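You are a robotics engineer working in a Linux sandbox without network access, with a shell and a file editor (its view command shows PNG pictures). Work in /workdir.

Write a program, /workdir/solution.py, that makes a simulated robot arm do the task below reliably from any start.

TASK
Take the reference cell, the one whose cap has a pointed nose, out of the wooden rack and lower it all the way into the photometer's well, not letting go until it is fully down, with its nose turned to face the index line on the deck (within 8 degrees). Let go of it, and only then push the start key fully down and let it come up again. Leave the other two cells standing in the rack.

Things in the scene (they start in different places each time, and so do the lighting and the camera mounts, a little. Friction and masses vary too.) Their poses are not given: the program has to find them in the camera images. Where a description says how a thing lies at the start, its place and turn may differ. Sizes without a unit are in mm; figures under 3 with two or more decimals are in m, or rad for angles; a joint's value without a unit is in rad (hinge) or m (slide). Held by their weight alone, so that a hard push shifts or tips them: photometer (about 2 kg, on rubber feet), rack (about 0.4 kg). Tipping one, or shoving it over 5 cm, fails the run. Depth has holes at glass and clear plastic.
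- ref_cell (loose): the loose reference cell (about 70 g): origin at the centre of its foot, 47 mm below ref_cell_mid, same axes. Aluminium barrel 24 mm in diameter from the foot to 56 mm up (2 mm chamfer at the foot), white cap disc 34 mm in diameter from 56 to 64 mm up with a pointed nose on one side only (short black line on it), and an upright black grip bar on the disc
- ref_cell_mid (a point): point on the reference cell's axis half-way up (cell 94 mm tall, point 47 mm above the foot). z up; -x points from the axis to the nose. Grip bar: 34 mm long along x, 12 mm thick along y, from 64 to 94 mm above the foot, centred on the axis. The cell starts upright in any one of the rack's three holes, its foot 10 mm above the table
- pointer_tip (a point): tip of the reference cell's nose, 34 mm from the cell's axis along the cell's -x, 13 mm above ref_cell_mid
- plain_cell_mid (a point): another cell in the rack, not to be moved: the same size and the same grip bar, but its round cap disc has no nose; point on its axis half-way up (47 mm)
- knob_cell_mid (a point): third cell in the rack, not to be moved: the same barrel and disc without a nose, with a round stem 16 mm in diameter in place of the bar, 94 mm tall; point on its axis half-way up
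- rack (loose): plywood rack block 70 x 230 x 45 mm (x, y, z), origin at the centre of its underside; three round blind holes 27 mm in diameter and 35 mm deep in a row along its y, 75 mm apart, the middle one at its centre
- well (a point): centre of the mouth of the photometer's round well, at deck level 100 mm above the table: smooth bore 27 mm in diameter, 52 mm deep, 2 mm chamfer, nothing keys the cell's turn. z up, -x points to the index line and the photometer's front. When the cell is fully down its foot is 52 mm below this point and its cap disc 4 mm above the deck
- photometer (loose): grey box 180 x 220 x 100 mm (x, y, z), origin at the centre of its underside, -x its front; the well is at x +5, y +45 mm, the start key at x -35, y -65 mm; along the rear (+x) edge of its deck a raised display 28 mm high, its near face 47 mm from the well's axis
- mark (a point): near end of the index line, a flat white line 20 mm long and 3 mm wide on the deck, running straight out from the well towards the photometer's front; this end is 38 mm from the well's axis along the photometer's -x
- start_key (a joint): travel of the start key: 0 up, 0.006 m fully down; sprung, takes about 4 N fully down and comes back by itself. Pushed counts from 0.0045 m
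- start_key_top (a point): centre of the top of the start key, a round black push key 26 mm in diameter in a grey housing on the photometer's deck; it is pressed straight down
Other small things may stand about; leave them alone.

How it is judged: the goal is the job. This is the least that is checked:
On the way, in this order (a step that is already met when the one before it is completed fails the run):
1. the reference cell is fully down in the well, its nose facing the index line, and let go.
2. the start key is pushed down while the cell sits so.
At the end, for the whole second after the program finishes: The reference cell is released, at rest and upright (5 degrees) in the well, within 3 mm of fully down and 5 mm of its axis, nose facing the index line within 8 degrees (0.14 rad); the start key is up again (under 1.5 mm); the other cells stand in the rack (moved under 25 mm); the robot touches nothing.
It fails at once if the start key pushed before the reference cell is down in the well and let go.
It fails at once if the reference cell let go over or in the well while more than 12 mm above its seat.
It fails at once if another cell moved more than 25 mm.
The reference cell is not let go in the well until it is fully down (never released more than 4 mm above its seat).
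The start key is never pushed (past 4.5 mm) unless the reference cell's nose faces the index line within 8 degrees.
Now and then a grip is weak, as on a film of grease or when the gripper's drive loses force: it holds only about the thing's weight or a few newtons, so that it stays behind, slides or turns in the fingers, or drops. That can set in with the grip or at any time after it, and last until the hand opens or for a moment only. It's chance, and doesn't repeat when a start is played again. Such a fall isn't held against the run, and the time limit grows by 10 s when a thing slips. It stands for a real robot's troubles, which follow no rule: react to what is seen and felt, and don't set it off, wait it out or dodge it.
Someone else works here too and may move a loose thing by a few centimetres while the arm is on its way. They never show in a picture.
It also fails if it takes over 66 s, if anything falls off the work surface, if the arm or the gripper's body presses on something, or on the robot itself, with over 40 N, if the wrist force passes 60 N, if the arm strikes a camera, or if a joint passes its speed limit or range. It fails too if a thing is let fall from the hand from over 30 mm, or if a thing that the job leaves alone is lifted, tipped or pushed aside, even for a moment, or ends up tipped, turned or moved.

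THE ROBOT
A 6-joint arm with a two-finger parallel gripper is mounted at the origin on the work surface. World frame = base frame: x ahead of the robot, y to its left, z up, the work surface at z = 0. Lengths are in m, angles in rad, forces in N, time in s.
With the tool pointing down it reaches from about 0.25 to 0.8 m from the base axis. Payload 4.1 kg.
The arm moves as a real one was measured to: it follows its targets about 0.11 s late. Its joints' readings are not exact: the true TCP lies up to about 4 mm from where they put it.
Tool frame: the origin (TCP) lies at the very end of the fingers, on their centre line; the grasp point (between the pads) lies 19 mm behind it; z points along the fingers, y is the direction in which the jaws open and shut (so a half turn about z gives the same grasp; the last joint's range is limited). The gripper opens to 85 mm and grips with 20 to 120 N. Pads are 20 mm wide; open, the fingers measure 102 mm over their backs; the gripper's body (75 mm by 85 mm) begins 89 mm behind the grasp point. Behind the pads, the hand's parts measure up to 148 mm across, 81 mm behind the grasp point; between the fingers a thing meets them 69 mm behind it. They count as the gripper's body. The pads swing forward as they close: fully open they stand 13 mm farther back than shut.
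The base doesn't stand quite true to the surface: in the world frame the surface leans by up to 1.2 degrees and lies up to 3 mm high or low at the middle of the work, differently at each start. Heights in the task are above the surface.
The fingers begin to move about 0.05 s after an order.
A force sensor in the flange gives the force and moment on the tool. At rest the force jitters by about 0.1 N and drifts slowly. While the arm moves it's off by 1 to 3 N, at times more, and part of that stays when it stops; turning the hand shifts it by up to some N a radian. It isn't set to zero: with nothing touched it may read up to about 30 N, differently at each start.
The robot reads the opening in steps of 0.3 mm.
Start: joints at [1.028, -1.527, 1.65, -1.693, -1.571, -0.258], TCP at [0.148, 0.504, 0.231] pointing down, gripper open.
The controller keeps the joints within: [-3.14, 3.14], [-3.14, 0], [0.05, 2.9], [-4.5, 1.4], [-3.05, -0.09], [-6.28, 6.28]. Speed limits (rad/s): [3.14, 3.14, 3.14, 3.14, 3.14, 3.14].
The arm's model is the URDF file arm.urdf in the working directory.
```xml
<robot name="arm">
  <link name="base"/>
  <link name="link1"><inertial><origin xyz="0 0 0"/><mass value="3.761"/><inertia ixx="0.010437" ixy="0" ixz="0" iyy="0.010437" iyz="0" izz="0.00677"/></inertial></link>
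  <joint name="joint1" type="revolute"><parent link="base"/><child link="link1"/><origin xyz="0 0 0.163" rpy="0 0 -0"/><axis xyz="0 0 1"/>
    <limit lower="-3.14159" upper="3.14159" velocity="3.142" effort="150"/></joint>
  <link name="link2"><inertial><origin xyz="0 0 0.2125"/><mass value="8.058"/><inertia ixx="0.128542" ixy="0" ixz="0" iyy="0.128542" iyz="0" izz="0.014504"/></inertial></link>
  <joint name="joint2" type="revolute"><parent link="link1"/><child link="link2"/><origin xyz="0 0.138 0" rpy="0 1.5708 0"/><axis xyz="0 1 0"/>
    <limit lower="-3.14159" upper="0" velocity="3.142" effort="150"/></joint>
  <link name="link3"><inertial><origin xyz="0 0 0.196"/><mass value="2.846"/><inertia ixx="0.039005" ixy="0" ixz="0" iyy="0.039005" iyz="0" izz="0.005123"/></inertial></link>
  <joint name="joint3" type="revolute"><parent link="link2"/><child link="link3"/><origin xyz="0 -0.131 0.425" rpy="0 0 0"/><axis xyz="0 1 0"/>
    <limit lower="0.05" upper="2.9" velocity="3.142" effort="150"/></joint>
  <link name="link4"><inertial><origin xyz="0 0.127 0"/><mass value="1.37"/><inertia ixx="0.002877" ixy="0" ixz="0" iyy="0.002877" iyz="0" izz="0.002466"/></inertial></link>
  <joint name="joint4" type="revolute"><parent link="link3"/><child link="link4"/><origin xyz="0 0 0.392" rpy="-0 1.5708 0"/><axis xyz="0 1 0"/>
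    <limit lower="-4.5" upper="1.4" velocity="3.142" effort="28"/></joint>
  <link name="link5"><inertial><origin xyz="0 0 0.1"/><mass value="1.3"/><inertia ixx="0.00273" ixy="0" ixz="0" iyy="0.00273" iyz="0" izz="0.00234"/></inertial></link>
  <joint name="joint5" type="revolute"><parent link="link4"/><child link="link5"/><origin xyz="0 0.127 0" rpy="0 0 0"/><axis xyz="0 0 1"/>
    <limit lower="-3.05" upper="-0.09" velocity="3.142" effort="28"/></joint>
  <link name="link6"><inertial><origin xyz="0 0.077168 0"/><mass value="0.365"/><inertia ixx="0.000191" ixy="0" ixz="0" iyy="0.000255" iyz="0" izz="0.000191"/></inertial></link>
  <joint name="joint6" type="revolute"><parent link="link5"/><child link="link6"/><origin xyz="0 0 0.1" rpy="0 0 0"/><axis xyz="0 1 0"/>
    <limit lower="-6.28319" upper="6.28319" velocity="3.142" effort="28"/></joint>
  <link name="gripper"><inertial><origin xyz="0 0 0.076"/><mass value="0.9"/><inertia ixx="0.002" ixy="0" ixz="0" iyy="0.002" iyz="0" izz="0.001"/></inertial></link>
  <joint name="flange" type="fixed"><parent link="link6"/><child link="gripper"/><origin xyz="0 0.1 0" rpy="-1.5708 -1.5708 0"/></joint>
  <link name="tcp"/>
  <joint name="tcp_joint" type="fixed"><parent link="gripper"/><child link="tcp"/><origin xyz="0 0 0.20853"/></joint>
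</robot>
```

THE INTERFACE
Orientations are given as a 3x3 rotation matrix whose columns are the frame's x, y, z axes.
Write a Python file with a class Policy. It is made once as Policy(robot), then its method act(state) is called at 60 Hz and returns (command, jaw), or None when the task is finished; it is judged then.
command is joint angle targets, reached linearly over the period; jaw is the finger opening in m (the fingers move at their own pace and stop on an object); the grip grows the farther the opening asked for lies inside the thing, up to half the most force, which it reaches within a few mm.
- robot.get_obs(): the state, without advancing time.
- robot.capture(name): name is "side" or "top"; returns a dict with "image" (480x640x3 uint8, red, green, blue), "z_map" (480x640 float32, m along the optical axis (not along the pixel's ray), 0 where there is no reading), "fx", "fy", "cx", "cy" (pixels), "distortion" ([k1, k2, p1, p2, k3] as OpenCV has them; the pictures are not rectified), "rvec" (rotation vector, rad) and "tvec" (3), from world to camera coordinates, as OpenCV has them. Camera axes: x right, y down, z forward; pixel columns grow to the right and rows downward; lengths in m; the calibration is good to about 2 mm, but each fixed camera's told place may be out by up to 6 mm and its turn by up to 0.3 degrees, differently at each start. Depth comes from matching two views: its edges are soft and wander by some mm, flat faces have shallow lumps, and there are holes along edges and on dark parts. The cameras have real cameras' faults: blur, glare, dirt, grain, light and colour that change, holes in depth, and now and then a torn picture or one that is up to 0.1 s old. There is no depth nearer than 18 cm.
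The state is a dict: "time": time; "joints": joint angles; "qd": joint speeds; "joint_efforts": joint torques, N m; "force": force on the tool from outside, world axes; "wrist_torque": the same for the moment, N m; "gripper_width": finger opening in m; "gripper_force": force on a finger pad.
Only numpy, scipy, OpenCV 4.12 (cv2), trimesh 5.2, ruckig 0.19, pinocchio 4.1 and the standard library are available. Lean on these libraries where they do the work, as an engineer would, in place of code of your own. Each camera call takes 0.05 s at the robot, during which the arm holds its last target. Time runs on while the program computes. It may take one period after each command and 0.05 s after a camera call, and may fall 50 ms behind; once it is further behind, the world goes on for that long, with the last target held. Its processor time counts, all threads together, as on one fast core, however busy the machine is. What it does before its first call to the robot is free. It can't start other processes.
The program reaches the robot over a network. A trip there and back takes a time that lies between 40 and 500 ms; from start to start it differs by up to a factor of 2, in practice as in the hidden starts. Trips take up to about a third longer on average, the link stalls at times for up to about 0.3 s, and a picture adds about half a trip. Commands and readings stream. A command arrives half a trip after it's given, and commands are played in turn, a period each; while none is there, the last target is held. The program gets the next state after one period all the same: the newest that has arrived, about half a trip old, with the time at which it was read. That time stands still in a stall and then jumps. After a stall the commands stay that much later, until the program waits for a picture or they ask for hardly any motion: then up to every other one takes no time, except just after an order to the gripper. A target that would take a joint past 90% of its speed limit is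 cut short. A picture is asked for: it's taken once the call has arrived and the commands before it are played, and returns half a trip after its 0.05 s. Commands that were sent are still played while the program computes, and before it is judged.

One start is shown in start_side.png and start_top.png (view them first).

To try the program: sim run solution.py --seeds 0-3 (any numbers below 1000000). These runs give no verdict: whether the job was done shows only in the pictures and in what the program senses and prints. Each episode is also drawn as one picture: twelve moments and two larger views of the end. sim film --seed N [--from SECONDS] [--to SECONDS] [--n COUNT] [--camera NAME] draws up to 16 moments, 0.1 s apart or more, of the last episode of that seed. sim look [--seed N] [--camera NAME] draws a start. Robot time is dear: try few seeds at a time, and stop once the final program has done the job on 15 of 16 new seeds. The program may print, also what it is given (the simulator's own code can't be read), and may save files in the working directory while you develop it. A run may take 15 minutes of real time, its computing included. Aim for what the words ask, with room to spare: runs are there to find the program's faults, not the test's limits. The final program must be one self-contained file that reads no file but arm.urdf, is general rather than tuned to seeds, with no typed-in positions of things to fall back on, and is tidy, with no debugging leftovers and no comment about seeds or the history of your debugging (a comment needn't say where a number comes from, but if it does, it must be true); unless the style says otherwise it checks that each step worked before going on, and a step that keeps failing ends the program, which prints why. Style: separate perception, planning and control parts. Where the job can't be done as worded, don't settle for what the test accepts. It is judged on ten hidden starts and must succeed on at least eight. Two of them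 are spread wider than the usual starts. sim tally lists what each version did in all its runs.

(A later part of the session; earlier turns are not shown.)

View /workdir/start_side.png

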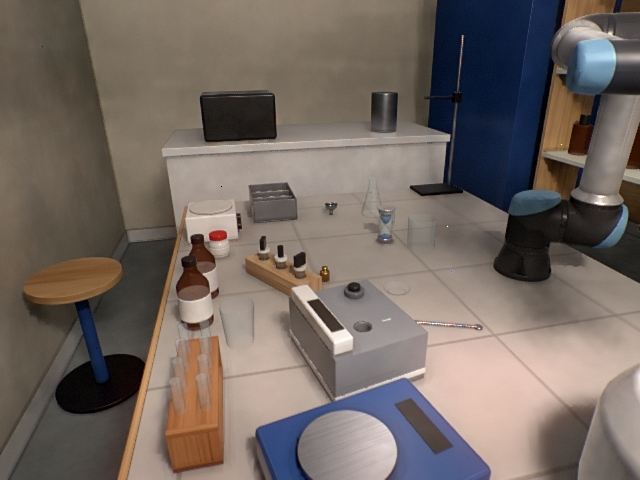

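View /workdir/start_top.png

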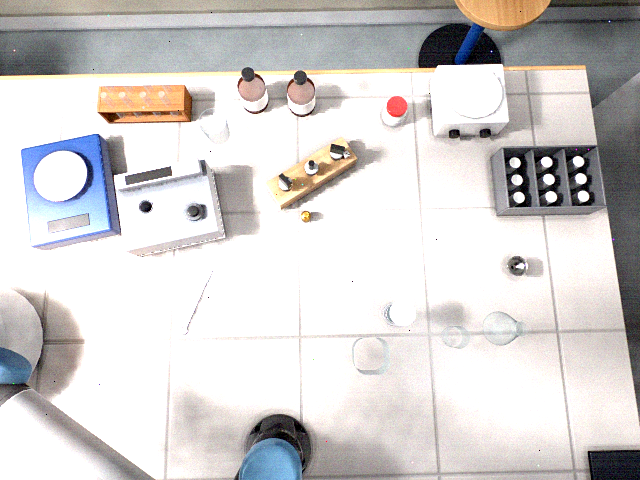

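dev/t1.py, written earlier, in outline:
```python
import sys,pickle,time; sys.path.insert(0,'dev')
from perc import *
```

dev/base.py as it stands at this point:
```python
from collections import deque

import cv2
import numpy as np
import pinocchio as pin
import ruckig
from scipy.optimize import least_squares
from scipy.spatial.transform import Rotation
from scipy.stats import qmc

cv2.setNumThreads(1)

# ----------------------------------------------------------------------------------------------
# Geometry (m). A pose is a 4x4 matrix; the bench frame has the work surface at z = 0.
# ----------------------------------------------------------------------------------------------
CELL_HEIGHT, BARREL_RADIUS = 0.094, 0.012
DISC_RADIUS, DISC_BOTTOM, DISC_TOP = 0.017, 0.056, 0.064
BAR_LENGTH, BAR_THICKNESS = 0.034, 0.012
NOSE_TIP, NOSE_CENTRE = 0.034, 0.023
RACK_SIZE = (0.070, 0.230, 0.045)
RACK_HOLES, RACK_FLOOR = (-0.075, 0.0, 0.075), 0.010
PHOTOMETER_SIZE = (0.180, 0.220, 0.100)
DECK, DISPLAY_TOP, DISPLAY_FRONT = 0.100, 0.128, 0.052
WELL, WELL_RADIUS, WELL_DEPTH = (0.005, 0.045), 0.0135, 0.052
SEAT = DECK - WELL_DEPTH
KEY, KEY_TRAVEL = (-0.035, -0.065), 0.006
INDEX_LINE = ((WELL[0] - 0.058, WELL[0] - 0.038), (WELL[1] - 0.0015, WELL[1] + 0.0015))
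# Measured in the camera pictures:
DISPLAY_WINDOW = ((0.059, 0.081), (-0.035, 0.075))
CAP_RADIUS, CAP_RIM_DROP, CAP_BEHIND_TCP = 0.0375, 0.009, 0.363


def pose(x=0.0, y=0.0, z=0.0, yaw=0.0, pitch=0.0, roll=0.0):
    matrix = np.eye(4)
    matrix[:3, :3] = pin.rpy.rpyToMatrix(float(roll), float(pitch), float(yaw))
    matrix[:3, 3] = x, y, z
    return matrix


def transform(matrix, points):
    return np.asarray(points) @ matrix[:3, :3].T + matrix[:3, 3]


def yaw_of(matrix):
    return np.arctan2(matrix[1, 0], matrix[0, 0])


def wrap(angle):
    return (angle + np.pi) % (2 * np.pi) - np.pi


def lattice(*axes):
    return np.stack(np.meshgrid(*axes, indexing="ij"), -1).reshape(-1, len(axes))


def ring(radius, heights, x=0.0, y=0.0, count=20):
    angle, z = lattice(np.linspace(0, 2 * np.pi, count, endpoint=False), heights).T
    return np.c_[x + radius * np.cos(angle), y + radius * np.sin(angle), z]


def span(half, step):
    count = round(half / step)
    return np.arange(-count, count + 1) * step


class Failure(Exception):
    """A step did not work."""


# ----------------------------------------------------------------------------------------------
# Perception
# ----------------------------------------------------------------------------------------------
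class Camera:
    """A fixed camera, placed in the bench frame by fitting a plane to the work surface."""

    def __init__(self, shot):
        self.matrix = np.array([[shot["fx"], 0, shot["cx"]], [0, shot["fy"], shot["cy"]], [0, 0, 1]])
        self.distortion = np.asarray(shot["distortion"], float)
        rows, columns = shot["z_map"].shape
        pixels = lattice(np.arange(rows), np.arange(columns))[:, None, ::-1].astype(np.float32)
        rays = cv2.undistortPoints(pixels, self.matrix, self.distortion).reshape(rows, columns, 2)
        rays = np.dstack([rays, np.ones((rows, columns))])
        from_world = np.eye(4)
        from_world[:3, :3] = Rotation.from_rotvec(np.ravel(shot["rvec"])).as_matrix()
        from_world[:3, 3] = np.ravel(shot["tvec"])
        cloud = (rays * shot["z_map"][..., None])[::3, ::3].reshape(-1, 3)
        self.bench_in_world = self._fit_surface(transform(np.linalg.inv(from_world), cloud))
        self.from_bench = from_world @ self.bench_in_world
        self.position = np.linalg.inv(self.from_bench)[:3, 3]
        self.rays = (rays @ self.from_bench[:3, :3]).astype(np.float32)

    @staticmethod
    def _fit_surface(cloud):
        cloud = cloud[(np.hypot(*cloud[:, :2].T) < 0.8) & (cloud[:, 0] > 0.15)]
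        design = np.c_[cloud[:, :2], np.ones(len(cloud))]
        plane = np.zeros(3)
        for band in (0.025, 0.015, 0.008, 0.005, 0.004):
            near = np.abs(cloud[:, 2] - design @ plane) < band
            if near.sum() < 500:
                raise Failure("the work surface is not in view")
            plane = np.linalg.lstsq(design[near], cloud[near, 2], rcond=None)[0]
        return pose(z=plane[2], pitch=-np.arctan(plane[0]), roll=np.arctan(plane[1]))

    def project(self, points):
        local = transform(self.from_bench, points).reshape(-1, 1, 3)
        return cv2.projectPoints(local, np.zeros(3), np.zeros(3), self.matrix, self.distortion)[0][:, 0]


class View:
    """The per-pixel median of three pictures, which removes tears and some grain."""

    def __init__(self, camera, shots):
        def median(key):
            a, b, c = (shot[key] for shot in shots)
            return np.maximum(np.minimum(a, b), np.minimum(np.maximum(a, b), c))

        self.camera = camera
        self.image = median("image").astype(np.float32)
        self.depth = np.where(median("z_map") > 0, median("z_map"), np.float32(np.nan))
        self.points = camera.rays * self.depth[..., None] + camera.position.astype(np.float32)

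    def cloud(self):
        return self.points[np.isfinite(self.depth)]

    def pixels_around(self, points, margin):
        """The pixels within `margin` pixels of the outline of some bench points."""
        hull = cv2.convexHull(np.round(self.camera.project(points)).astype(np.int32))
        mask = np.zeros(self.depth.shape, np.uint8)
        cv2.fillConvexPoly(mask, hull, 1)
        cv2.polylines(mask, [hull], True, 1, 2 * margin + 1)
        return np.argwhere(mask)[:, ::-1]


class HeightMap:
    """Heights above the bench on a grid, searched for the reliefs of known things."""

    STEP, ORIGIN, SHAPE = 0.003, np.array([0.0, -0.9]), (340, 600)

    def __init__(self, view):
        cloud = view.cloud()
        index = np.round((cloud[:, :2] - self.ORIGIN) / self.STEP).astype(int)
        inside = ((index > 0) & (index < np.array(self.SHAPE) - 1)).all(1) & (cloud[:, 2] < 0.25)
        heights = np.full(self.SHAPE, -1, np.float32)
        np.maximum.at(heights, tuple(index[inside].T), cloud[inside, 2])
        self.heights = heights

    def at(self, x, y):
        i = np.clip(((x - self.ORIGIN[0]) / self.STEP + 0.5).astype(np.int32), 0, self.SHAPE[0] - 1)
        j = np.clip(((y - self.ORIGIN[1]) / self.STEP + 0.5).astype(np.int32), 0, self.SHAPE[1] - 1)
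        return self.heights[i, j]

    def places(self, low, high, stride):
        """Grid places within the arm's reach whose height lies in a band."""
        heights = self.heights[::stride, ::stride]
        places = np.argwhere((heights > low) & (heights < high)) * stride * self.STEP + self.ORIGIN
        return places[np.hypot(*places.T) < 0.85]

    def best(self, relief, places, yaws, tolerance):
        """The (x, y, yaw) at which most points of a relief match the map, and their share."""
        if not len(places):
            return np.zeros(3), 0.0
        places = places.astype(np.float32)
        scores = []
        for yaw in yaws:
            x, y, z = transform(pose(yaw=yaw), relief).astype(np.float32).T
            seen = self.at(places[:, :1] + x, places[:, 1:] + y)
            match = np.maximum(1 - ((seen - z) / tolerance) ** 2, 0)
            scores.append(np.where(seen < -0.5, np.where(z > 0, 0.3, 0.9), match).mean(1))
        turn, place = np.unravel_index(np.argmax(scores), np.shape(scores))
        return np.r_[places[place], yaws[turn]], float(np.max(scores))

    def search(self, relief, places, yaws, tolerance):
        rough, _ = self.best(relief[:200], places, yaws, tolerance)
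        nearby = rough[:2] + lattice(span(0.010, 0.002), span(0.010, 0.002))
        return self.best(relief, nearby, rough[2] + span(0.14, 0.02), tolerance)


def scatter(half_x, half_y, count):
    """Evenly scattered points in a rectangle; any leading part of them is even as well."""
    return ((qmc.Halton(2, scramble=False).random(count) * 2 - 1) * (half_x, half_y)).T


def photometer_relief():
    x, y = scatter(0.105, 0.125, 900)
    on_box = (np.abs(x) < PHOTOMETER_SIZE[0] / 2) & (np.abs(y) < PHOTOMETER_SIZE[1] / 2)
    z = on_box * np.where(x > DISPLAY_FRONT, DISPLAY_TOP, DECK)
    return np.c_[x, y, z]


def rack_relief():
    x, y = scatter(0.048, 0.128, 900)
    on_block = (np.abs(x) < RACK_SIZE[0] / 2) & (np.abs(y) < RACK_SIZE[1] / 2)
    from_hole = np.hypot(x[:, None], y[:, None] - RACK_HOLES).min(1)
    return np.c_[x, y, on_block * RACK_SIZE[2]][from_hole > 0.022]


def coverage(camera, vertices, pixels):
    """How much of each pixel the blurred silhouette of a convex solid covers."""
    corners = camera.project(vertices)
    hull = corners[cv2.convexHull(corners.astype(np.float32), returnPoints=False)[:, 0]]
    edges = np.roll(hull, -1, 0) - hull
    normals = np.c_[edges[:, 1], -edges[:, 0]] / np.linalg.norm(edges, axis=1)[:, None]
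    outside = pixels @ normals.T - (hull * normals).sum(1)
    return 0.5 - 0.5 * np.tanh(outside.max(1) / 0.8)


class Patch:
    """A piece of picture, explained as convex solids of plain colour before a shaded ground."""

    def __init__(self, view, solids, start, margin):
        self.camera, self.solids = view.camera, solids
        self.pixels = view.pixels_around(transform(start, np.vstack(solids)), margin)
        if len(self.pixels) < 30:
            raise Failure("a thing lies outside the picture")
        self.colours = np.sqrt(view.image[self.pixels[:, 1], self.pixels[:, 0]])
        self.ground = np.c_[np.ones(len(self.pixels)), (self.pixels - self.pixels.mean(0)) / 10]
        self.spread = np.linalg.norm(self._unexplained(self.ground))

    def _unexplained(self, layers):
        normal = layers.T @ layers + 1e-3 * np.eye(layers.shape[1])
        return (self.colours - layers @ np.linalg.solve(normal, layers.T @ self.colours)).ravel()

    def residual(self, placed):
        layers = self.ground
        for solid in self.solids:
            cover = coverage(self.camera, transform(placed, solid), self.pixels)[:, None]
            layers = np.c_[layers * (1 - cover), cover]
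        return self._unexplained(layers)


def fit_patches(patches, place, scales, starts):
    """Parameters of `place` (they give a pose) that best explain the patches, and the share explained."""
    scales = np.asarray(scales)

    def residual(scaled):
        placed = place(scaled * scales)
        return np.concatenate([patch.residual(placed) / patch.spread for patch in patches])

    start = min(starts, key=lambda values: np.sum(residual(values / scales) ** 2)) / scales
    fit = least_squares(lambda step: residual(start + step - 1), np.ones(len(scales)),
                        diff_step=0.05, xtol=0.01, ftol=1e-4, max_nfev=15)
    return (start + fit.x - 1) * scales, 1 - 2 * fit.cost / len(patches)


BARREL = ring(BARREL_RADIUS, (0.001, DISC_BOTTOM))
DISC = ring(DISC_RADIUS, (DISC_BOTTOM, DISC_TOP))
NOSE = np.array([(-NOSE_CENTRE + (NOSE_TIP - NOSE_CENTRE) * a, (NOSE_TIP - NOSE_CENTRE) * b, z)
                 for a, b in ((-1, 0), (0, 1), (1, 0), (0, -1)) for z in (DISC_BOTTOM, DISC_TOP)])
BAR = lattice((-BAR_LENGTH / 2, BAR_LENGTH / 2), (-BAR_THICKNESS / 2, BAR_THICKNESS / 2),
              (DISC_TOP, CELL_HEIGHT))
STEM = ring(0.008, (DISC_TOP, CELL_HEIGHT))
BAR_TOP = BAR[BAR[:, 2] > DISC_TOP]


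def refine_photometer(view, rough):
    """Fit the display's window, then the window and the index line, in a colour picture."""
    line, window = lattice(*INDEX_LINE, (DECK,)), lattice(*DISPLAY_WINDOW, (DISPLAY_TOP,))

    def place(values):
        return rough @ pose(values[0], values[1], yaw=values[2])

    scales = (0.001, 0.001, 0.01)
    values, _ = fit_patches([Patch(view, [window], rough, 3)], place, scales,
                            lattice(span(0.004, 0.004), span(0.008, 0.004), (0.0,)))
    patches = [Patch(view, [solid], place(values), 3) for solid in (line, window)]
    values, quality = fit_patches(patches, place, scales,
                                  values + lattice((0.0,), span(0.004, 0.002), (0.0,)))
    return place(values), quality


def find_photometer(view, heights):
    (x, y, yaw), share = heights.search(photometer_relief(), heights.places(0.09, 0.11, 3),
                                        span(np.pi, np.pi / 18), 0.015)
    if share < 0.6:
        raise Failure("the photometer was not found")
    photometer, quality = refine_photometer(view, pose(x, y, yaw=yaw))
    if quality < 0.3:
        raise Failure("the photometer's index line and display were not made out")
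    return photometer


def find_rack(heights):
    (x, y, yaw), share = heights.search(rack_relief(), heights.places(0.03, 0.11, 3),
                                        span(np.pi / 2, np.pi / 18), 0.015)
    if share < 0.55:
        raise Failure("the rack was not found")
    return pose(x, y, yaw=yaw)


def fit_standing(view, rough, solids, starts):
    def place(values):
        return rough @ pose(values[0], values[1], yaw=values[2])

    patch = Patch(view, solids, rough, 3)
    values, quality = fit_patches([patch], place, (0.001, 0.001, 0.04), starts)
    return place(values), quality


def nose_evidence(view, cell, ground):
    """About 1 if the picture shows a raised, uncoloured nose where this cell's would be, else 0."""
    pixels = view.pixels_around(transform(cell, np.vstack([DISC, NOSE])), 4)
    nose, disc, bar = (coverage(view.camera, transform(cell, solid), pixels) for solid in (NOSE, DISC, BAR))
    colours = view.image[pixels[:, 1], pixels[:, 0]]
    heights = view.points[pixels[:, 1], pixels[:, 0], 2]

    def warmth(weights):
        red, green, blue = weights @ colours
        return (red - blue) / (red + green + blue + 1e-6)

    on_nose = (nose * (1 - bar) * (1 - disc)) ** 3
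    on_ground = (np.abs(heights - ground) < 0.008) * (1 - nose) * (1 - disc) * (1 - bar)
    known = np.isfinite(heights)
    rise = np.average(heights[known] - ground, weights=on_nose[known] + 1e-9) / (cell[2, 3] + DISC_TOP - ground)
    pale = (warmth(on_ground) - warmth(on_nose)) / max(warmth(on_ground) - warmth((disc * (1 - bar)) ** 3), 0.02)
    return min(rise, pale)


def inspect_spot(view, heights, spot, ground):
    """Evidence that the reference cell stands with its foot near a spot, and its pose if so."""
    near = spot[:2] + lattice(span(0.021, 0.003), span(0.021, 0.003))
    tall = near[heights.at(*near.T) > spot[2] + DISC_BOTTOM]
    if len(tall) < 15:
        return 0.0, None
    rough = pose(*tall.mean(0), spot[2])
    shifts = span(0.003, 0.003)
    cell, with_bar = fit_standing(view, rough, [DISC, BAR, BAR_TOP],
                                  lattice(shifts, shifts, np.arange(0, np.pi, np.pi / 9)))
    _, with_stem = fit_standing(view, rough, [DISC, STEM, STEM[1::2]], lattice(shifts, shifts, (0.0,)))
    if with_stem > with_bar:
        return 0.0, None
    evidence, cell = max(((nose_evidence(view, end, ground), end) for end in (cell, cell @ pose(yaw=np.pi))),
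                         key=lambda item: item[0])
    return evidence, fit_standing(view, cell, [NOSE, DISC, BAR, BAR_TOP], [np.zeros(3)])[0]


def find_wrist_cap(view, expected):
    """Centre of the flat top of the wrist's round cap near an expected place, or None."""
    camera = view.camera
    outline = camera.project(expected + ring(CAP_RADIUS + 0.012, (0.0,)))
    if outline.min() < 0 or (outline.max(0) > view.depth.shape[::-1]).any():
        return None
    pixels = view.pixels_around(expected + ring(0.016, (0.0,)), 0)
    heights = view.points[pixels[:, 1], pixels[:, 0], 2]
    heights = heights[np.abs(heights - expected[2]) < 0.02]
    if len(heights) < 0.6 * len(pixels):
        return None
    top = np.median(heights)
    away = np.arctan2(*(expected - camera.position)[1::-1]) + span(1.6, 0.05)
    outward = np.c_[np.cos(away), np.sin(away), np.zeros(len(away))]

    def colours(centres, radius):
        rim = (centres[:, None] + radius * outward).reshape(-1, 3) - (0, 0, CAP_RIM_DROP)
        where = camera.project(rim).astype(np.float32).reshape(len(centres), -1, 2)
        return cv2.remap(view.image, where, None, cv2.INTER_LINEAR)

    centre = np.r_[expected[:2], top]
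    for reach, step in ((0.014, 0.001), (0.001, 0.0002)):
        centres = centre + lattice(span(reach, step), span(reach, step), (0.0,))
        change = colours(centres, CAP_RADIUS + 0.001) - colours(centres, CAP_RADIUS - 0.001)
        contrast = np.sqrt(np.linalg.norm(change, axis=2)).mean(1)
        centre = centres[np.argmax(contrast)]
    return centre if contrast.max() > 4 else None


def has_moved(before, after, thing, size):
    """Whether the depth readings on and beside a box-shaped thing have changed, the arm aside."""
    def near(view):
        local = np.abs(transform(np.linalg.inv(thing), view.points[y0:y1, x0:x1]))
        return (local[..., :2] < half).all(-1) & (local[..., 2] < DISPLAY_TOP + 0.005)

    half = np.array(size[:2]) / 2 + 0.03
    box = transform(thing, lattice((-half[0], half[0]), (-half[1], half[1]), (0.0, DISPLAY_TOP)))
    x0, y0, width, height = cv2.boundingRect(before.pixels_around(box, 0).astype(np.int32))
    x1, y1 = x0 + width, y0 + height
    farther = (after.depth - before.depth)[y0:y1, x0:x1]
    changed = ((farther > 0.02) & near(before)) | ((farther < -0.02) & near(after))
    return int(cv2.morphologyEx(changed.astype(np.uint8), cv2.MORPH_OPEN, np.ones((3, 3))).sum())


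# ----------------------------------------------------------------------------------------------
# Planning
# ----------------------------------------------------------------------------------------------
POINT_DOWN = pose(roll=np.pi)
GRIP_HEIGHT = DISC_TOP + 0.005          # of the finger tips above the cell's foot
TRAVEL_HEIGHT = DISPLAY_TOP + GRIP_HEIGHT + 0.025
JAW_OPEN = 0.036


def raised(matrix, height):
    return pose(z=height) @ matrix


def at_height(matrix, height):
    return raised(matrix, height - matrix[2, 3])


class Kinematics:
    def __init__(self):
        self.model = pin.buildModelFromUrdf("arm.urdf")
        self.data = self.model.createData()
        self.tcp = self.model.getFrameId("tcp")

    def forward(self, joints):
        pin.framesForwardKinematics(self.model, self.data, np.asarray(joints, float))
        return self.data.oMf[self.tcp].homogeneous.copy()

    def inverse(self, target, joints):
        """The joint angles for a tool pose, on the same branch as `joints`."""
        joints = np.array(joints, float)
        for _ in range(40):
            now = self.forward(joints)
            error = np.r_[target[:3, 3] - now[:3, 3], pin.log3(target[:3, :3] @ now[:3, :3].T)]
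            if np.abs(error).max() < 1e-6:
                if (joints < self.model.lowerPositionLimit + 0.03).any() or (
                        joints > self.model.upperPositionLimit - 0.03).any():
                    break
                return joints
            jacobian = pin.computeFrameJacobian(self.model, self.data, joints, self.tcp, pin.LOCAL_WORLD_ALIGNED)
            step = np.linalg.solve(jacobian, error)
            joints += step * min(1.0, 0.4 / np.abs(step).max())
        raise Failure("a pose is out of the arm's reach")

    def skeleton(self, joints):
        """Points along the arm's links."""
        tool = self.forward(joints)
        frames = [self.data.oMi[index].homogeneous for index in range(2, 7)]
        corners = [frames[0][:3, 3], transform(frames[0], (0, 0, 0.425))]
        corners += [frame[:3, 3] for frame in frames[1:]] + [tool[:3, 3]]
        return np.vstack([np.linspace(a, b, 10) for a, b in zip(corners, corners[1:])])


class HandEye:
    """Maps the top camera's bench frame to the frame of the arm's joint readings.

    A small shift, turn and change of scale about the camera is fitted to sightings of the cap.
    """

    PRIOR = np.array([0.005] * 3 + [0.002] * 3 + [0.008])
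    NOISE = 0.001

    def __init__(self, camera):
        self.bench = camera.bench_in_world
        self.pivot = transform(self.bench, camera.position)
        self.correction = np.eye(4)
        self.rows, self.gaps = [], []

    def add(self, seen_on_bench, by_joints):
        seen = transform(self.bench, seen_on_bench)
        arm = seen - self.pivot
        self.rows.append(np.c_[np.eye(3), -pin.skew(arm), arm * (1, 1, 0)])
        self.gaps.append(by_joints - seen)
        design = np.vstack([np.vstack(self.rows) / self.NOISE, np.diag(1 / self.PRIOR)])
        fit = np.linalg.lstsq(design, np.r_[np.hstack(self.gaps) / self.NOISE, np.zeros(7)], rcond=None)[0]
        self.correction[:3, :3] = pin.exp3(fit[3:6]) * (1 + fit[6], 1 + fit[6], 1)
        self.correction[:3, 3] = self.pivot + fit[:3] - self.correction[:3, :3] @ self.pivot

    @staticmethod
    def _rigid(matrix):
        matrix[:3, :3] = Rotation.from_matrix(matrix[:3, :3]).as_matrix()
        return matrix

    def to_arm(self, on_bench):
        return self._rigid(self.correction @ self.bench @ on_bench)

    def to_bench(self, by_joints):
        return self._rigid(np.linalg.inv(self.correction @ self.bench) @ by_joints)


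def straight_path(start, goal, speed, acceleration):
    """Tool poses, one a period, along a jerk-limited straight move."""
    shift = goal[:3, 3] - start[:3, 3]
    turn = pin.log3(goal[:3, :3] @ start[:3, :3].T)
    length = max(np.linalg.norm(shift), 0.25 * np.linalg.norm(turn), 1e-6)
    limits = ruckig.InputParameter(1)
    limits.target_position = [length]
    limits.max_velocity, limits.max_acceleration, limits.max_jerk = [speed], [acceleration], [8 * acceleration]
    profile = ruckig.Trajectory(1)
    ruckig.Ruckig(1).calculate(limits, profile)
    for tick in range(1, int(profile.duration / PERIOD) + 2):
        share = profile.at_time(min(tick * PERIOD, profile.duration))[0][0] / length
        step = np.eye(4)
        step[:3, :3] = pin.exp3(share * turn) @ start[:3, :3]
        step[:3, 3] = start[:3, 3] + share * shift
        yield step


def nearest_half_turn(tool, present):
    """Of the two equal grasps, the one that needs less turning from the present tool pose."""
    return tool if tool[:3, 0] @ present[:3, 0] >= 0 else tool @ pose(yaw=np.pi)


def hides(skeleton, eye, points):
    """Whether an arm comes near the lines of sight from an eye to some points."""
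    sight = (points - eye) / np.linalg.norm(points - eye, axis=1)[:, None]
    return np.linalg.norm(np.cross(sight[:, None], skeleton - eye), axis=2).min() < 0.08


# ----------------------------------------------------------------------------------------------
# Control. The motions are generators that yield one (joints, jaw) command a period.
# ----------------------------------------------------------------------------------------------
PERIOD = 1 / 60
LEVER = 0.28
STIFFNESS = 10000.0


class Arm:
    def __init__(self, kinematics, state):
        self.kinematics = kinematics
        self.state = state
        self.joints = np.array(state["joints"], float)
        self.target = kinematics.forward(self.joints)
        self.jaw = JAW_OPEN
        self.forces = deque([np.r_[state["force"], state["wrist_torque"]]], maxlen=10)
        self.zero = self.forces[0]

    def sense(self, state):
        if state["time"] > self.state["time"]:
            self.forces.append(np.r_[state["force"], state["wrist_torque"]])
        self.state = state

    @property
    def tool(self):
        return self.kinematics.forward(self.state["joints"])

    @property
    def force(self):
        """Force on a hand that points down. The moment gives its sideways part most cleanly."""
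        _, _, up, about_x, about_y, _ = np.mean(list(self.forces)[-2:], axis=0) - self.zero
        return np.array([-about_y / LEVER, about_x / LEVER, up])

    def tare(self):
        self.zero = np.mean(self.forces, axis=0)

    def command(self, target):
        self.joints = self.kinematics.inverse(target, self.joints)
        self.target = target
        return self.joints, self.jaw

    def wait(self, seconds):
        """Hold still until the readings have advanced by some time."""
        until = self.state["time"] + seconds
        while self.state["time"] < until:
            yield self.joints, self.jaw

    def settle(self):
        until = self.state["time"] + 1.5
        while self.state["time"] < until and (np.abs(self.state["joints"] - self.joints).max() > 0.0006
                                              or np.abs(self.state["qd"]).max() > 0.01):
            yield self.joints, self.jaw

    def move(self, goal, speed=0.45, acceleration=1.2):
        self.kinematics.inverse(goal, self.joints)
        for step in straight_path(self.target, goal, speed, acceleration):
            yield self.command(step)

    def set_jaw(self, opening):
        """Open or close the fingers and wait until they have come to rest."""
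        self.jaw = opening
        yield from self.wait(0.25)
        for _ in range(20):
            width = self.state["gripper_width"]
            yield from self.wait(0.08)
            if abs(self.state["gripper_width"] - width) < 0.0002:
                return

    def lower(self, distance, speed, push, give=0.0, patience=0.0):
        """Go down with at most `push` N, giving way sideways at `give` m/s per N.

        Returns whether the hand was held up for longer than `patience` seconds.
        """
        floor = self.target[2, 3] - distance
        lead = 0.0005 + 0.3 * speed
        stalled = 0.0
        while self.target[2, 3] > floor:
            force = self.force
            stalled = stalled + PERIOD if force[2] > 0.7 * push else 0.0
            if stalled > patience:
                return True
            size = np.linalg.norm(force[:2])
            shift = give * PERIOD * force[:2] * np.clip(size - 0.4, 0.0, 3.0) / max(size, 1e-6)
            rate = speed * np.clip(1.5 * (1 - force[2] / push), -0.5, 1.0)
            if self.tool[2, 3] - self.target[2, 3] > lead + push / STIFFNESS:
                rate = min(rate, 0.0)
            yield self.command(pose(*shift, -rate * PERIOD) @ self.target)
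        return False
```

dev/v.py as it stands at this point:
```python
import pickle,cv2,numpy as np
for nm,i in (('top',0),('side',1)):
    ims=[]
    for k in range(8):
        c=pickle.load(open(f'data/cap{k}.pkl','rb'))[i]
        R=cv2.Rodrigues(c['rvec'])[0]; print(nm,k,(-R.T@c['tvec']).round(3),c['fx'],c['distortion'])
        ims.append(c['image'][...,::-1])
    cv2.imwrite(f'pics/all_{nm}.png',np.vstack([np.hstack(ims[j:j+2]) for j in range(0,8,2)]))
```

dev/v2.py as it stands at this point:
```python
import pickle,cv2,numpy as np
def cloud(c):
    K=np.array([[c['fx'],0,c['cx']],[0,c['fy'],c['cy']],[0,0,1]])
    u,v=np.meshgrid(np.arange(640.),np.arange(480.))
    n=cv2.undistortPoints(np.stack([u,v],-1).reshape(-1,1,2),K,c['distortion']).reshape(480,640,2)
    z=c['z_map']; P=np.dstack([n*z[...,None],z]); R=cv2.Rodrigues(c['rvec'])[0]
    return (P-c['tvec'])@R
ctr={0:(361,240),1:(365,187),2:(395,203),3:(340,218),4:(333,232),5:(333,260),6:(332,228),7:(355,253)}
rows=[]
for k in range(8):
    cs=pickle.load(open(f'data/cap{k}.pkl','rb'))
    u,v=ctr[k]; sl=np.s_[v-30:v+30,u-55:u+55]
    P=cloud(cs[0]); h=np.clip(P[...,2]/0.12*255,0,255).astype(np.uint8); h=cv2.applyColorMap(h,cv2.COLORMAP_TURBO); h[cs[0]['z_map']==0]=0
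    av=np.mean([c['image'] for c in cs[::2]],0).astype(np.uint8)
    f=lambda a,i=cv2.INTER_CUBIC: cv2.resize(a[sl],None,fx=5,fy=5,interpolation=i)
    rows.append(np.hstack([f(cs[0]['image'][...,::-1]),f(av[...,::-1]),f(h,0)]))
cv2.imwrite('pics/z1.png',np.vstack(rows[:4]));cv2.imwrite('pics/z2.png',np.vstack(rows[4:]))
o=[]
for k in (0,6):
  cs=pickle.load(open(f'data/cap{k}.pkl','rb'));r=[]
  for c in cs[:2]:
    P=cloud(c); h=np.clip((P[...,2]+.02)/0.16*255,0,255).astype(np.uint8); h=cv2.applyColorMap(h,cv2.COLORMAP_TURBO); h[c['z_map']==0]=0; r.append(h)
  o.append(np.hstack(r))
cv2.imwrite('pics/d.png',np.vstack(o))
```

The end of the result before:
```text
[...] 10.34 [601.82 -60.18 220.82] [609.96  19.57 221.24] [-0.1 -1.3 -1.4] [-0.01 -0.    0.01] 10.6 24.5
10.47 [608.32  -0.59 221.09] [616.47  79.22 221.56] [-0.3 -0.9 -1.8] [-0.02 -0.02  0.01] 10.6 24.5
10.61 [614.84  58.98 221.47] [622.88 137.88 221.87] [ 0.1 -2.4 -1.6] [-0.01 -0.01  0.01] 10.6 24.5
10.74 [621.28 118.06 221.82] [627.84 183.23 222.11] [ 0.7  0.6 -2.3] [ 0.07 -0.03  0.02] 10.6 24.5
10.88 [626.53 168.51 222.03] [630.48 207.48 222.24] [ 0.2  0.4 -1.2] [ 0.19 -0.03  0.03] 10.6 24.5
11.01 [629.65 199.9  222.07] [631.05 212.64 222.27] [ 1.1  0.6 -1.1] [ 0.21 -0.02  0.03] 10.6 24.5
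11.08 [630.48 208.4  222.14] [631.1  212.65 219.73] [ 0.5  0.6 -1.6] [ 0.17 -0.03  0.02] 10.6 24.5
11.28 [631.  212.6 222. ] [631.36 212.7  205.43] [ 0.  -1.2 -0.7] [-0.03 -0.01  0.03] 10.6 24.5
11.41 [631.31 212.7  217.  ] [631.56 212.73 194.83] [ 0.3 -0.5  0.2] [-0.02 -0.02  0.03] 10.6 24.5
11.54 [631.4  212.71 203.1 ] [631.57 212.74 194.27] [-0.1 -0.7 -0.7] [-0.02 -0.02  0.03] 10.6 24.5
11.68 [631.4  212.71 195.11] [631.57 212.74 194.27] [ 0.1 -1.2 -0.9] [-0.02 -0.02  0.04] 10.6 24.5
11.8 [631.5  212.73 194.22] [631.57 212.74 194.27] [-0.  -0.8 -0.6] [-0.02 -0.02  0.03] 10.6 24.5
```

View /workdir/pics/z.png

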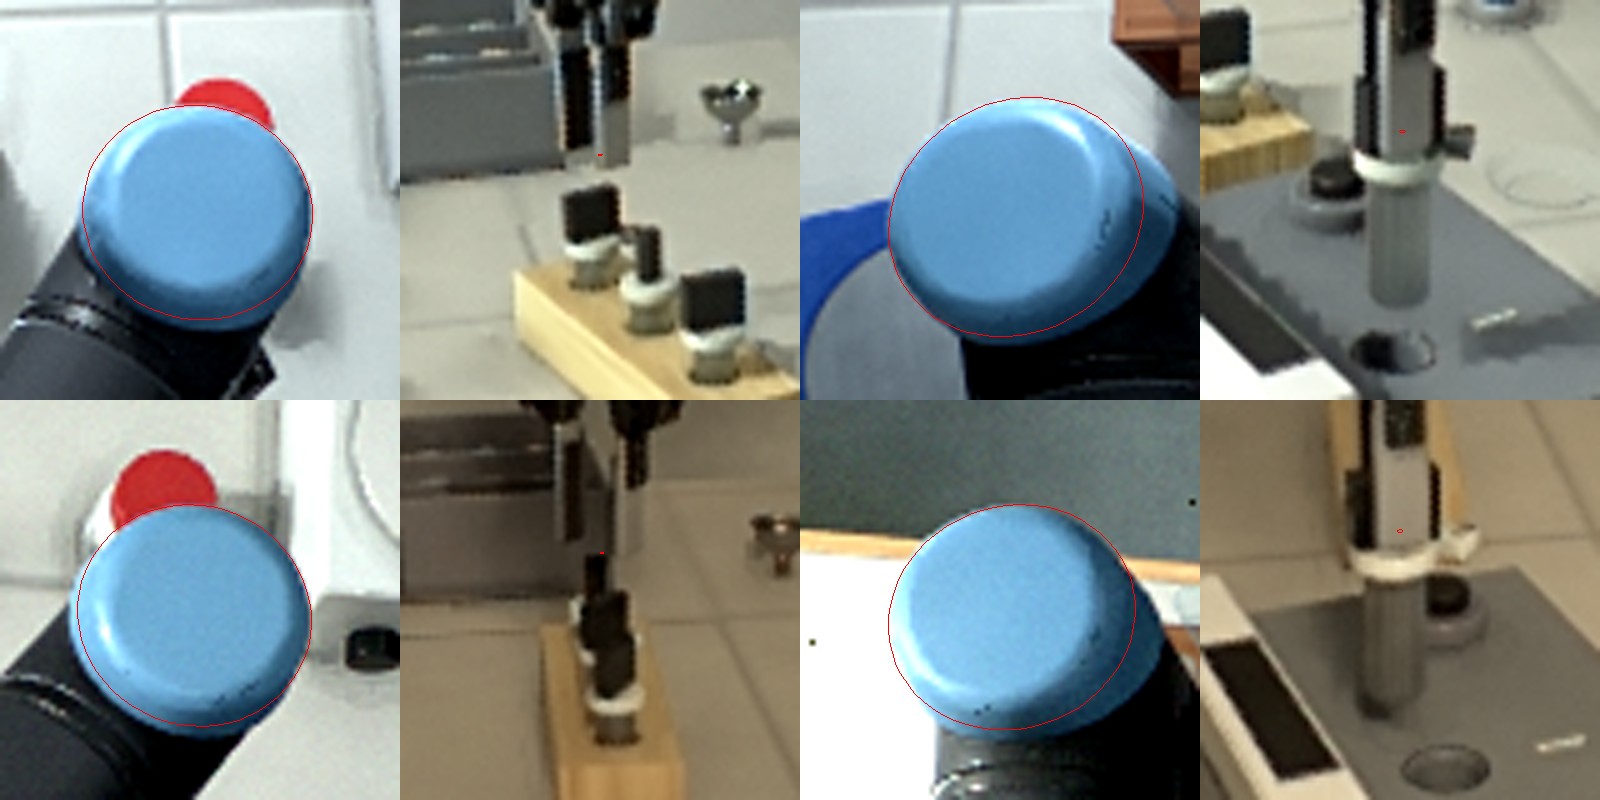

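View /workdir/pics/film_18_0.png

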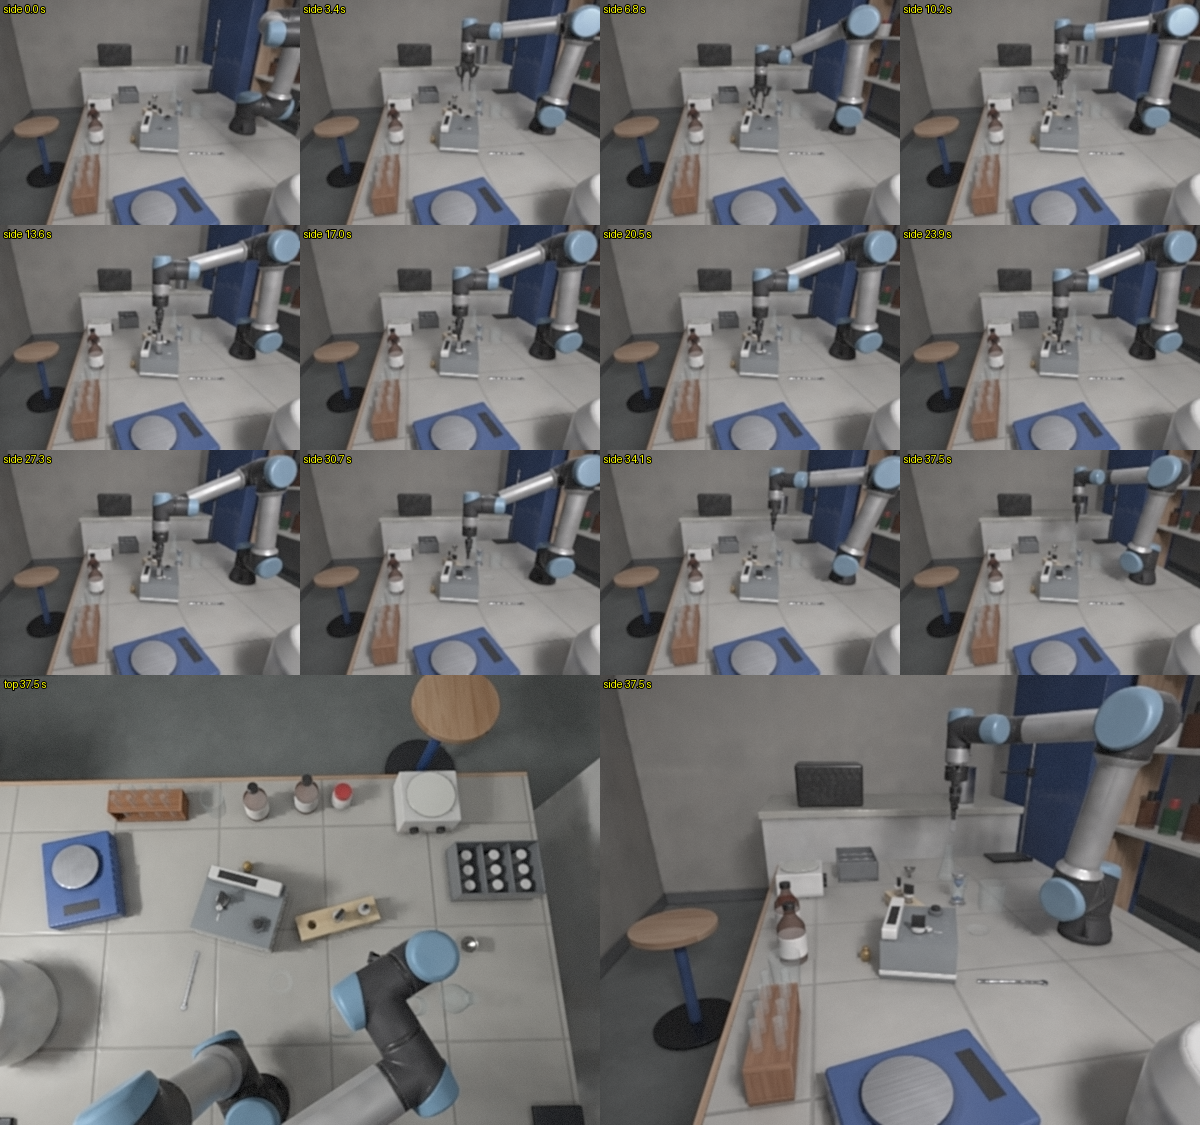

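```bash
cd /workdir; python - <<'E'
s=open('dev/base.py').read()
a=s.index("class Patch"); b=s.index("    def _unexplained")
s=s[:a]+'''class Patch:
    """A piece of picture, explained as convex solids of plain colour before a shaded ground.

    An earlier view of the same ground, if there is one, stands in for its pattern.
    """

    def __init__(self, view, solids, pixels, earlier=None):
        if len(pixels) < 30:
            raise Failure("a thing lies outside the picture")
        self.camera, self.solids, self.pixels = view.camera, solids, pixels
        self.colours = np.sqrt(view.image[pixels[:, 1], pixels[:, 0]])
        self.ground = np.c_[np.ones(len(pixels)), (pixels - pixels.mean(0)) / 10]
        if earlier is not None:
            self.ground = np.c_[self.ground, np.sqrt(earlier.image[pixels[:, 1], pixels[:, 0]])]
        self.spread = np.linalg.norm(self._unexplained(self.ground))

    @classmethod
    def around(cls, view, solids, placed, margin=3):
        return cls(view, solids, view.pixels_around(transform(placed, np.vstack(solids)), margin))

'''+s[b:]
s=s.replace("Patch(view, [window], rough, 3)","Patch.around(view, [window], rough)").replace("Patch(view, [solid], place(values), 3)","Patch.around(view, [solid], place(values))").replace("Patch(view, solids, rough, 3)","Patch.around(view, solids, rough)")
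s=s.replace("def find_wrist_cap",'''def measure_held_cell(view, earlier, expected):
    """Pose of the cell in the fingers, between which it can only slide and swing in one plane."""
    hinge = pose(z=(DISC_TOP + CELL_HEIGHT) / 2)

    def place(values):
        return base @ hinge @ pose(x=values[0], z=values[1], pitch=values[2]) @ np.linalg.inv(hinge)

    base = expected
    cloud = transform(np.linalg.inv(expected), view.cloud())
    return None


def find_wrist_cap''') if 0 else s
open('dev/base.py','w').write(s)
E
cat > dev/t6.py <<'E'
import sys,pickle,glob,time; sys.path.insert(0,'dev')
from base import *
from t1 import draw
np.set_printoptions(suppress=True,linewidth=200)
A=[]
for k in range(8):
    cs=pickle.load(open(f'data/cap{k}.pkl','rb')); v=View(Camera(cs[0]),cs[::2]); P=find_photometer(v,HeightMap(v))
    s=View(Camera(cs[1]),cs[1::2]); t=time.process_time()
    (x,y,yaw),sh=HeightMap(s).best(photometer_relief(),P[:2,3]+lattice(span(.02,.002),span(.02,.002)),[yaw_of(P)],.015)
    r=pose(x,y,yaw=yaw); Q,q=refine_photometer(s,r); 
    print(k,round(sh,2),round(q,2),((r-P)[:2,3]*1e3).round(1),((Q-P)[:2,3]*1e3).round(1),np.degrees(yaw_of(Q)-yaw_of(P)).round(1),time.process_time()-t)
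    A.append(draw(s,Q,[lattice(*INDEX_LINE,(DECK,)),lattice(*DISPLAY_WINDOW,(DISPLAY_TOP,)),ring(.0155,(DECK,),*WELL),ring(.013,(.122,),*KEY)],(0,0,.1),56,4))
cv2.imwrite('pics/z1.png',np.vstack([np.hstack(A[:4]),np.hstack(A[4:])]))
K=Kinematics(); rows=[]
for f in sorted(glob.glob('data/run*')):
    log,shots=pickle.load(open(f,'rb')); cam=Camera(shots[1][3][0]); r=[]
    for name,tag,st,ss in shots:
        if (name,tag)==('side','well'):
            v=View(cam,ss); T=np.linalg.inv(cam.bench_in_world)@K.forward(st['joints'])
            u,w=cam.project(transform(T,[(0,0,.03)]))[0].round().astype(int); sl=np.s_[w-35:w+35,u-35:u+35]
            h=cv2.applyColorMap(np.nan_to_num(np.clip((v.points[...,1]-T[1,3])/.16*255+128,0,255)).astype(np.uint8),cv2.COLORMAP_TURBO); h[np.isnan(v.depth)]=0
            rows.append(np.vstack([cv2.resize(v.image[sl][...,::-1].astype(np.uint8),None,fx=5,fy=5,interpolation=2),cv2.resize(h[sl],None,fx=5,fy=5,interpolation=0)]))
cv2.imwrite('pics/z2.png',np.hstack(rows))
E
python dev/t6.py
```

View /workdir/pics/z1.png

View /workdir/pics/z2.png

```text
0 0.72 0.9 [-4.  0.] [-5.9 -4.8] 0.0 0.20022006199999964
1 0.74 0.87 [2. 6.] [0.4 1.8] 0.2 0.1090207289999996
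2 0.77 0.9 [-0. 14.] [-0.1  6. ] 0.0 0.0898242920000003
3 0.73 0.83 [ 8. -2.] [  4.4 -11.2] -0.3 0.13159839600000023
4 0.79 0.88 [8. 6.] [ 2.6 -4.8] 0.3 0.10789554700000004
5 0.79 0.92 [2. 4.] [ 2.3 -3.1] 0.1 0.09586139399999993
6 0.76 0.87 [ 4. 16.] [1.3 5. ] -0.0 0.11986316299999977
7 0.81 0.86 [-0.  4.] [-0.2 -3.1] 0.9 0.10850163699999982
```

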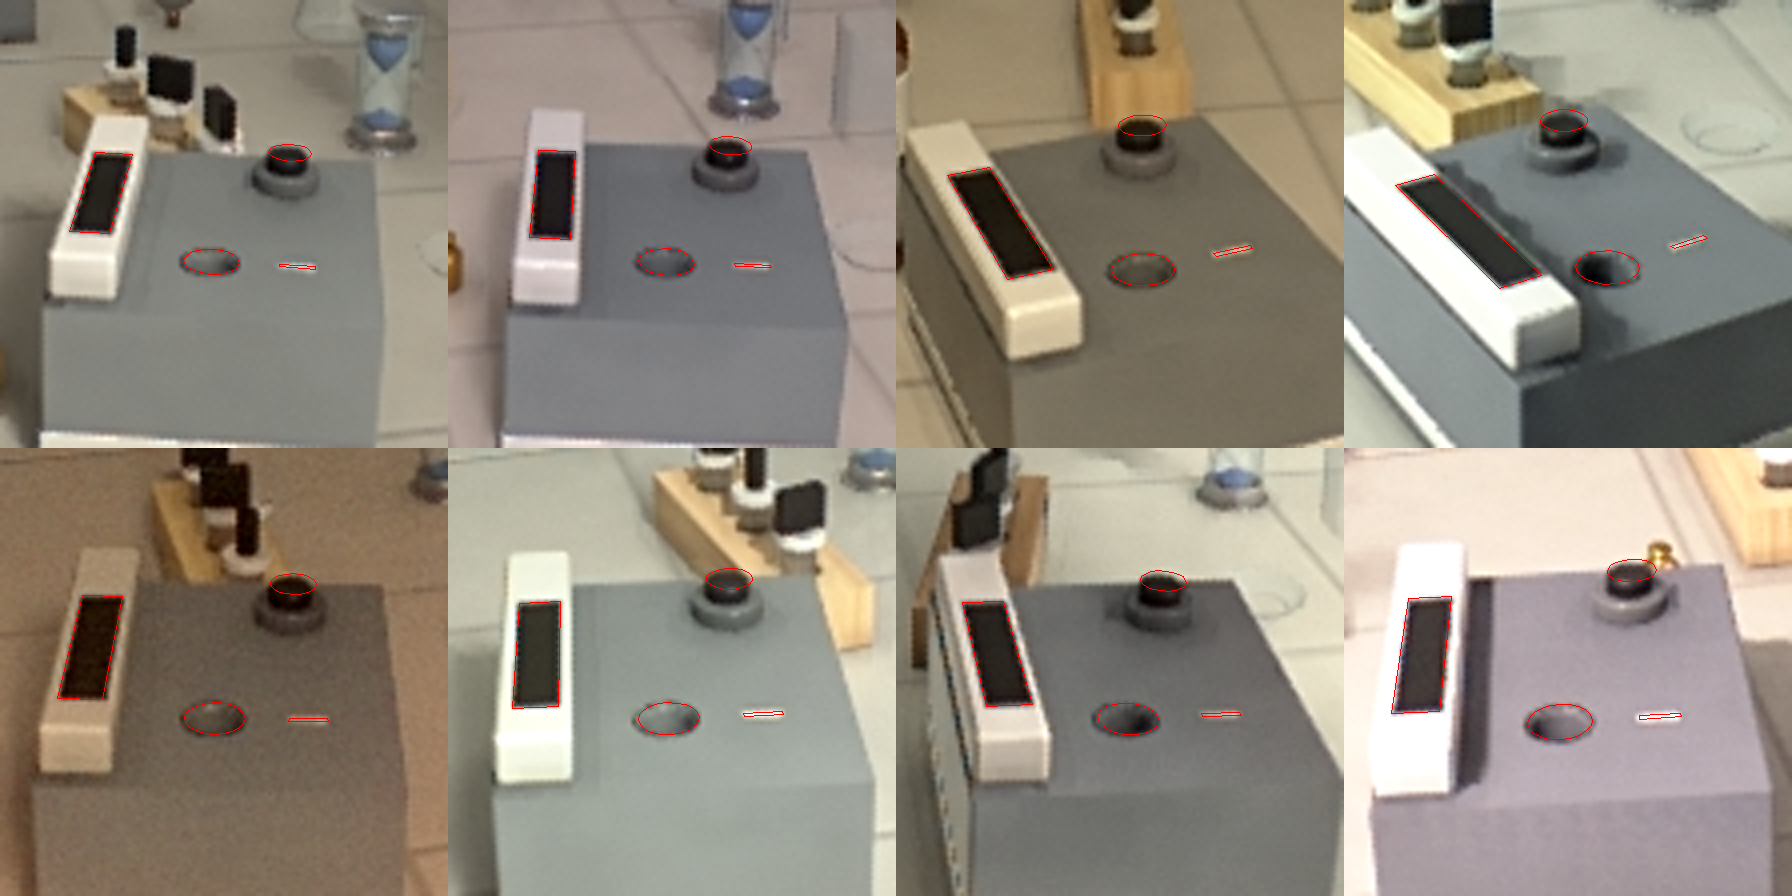

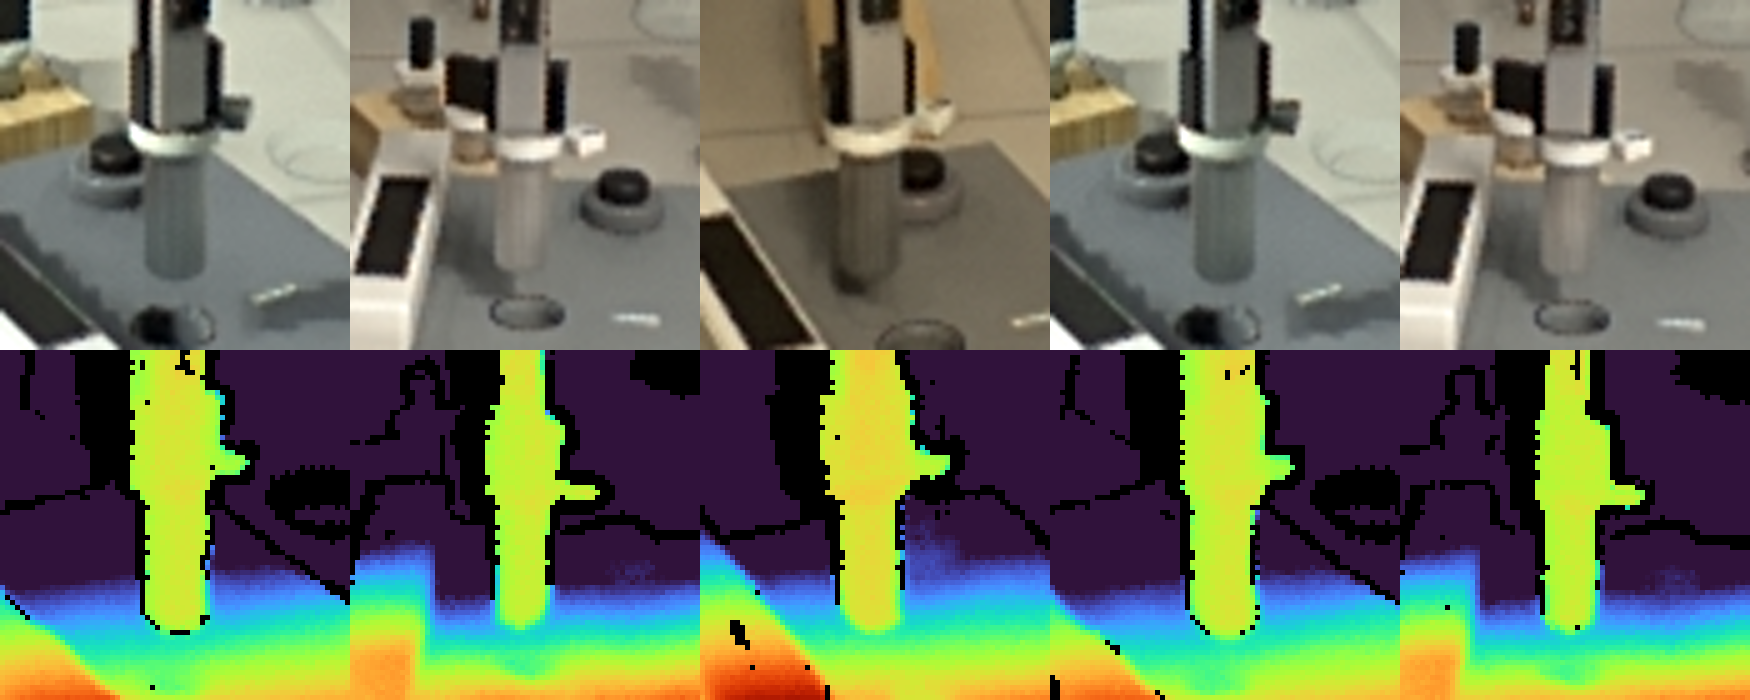

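```bash
cd /workdir; cat > dev/t7.py <<'E'
import sys,pickle,glob,time; sys.path.insert(0,'dev')
from base import *
from t1 import draw
np.set_printoptions(suppress=True,linewidth=200)
log,shots=pickle.load(open('data/run_217015146.pkl','rb')); ct=Camera(shots[0][3][0]); cs=Camera(shots[1][3][0]); A=[]
for name,tag,st,ss in shots:
    if tag in('end','seat'):
        v=View(ct if name=='top' else cs,ss)
        P=find_photometer(View(ct,shots[0][3]),HeightMap(View(ct,shots[0][3])))
        C=P@pose(*WELL,SEAT)
        A.append(draw(v,C,[NOSE,DISC,BAR] if name=='top' else [],(0,0,.07),25,9))
        if name=='top':
            u,w=ct.project(transform(C,[(0,0,.07)]))[0].round().astype(int); sl=np.s_[w-25:w+25,u-25:u+25]
            h=cv2.applyColorMap(np.nan_to_num(np.clip((v.points[...,2]-.09)/.06*255,0,255)).astype(np.uint8),cv2.COLORMAP_TURBO); A.append(cv2.resize(h[sl],None,fx=9,fy=9,interpolation=0))
cv2.imwrite('pics/z.png',np.hstack(A))
E
python dev/t7.py
```

View /workdir/pics/z.png

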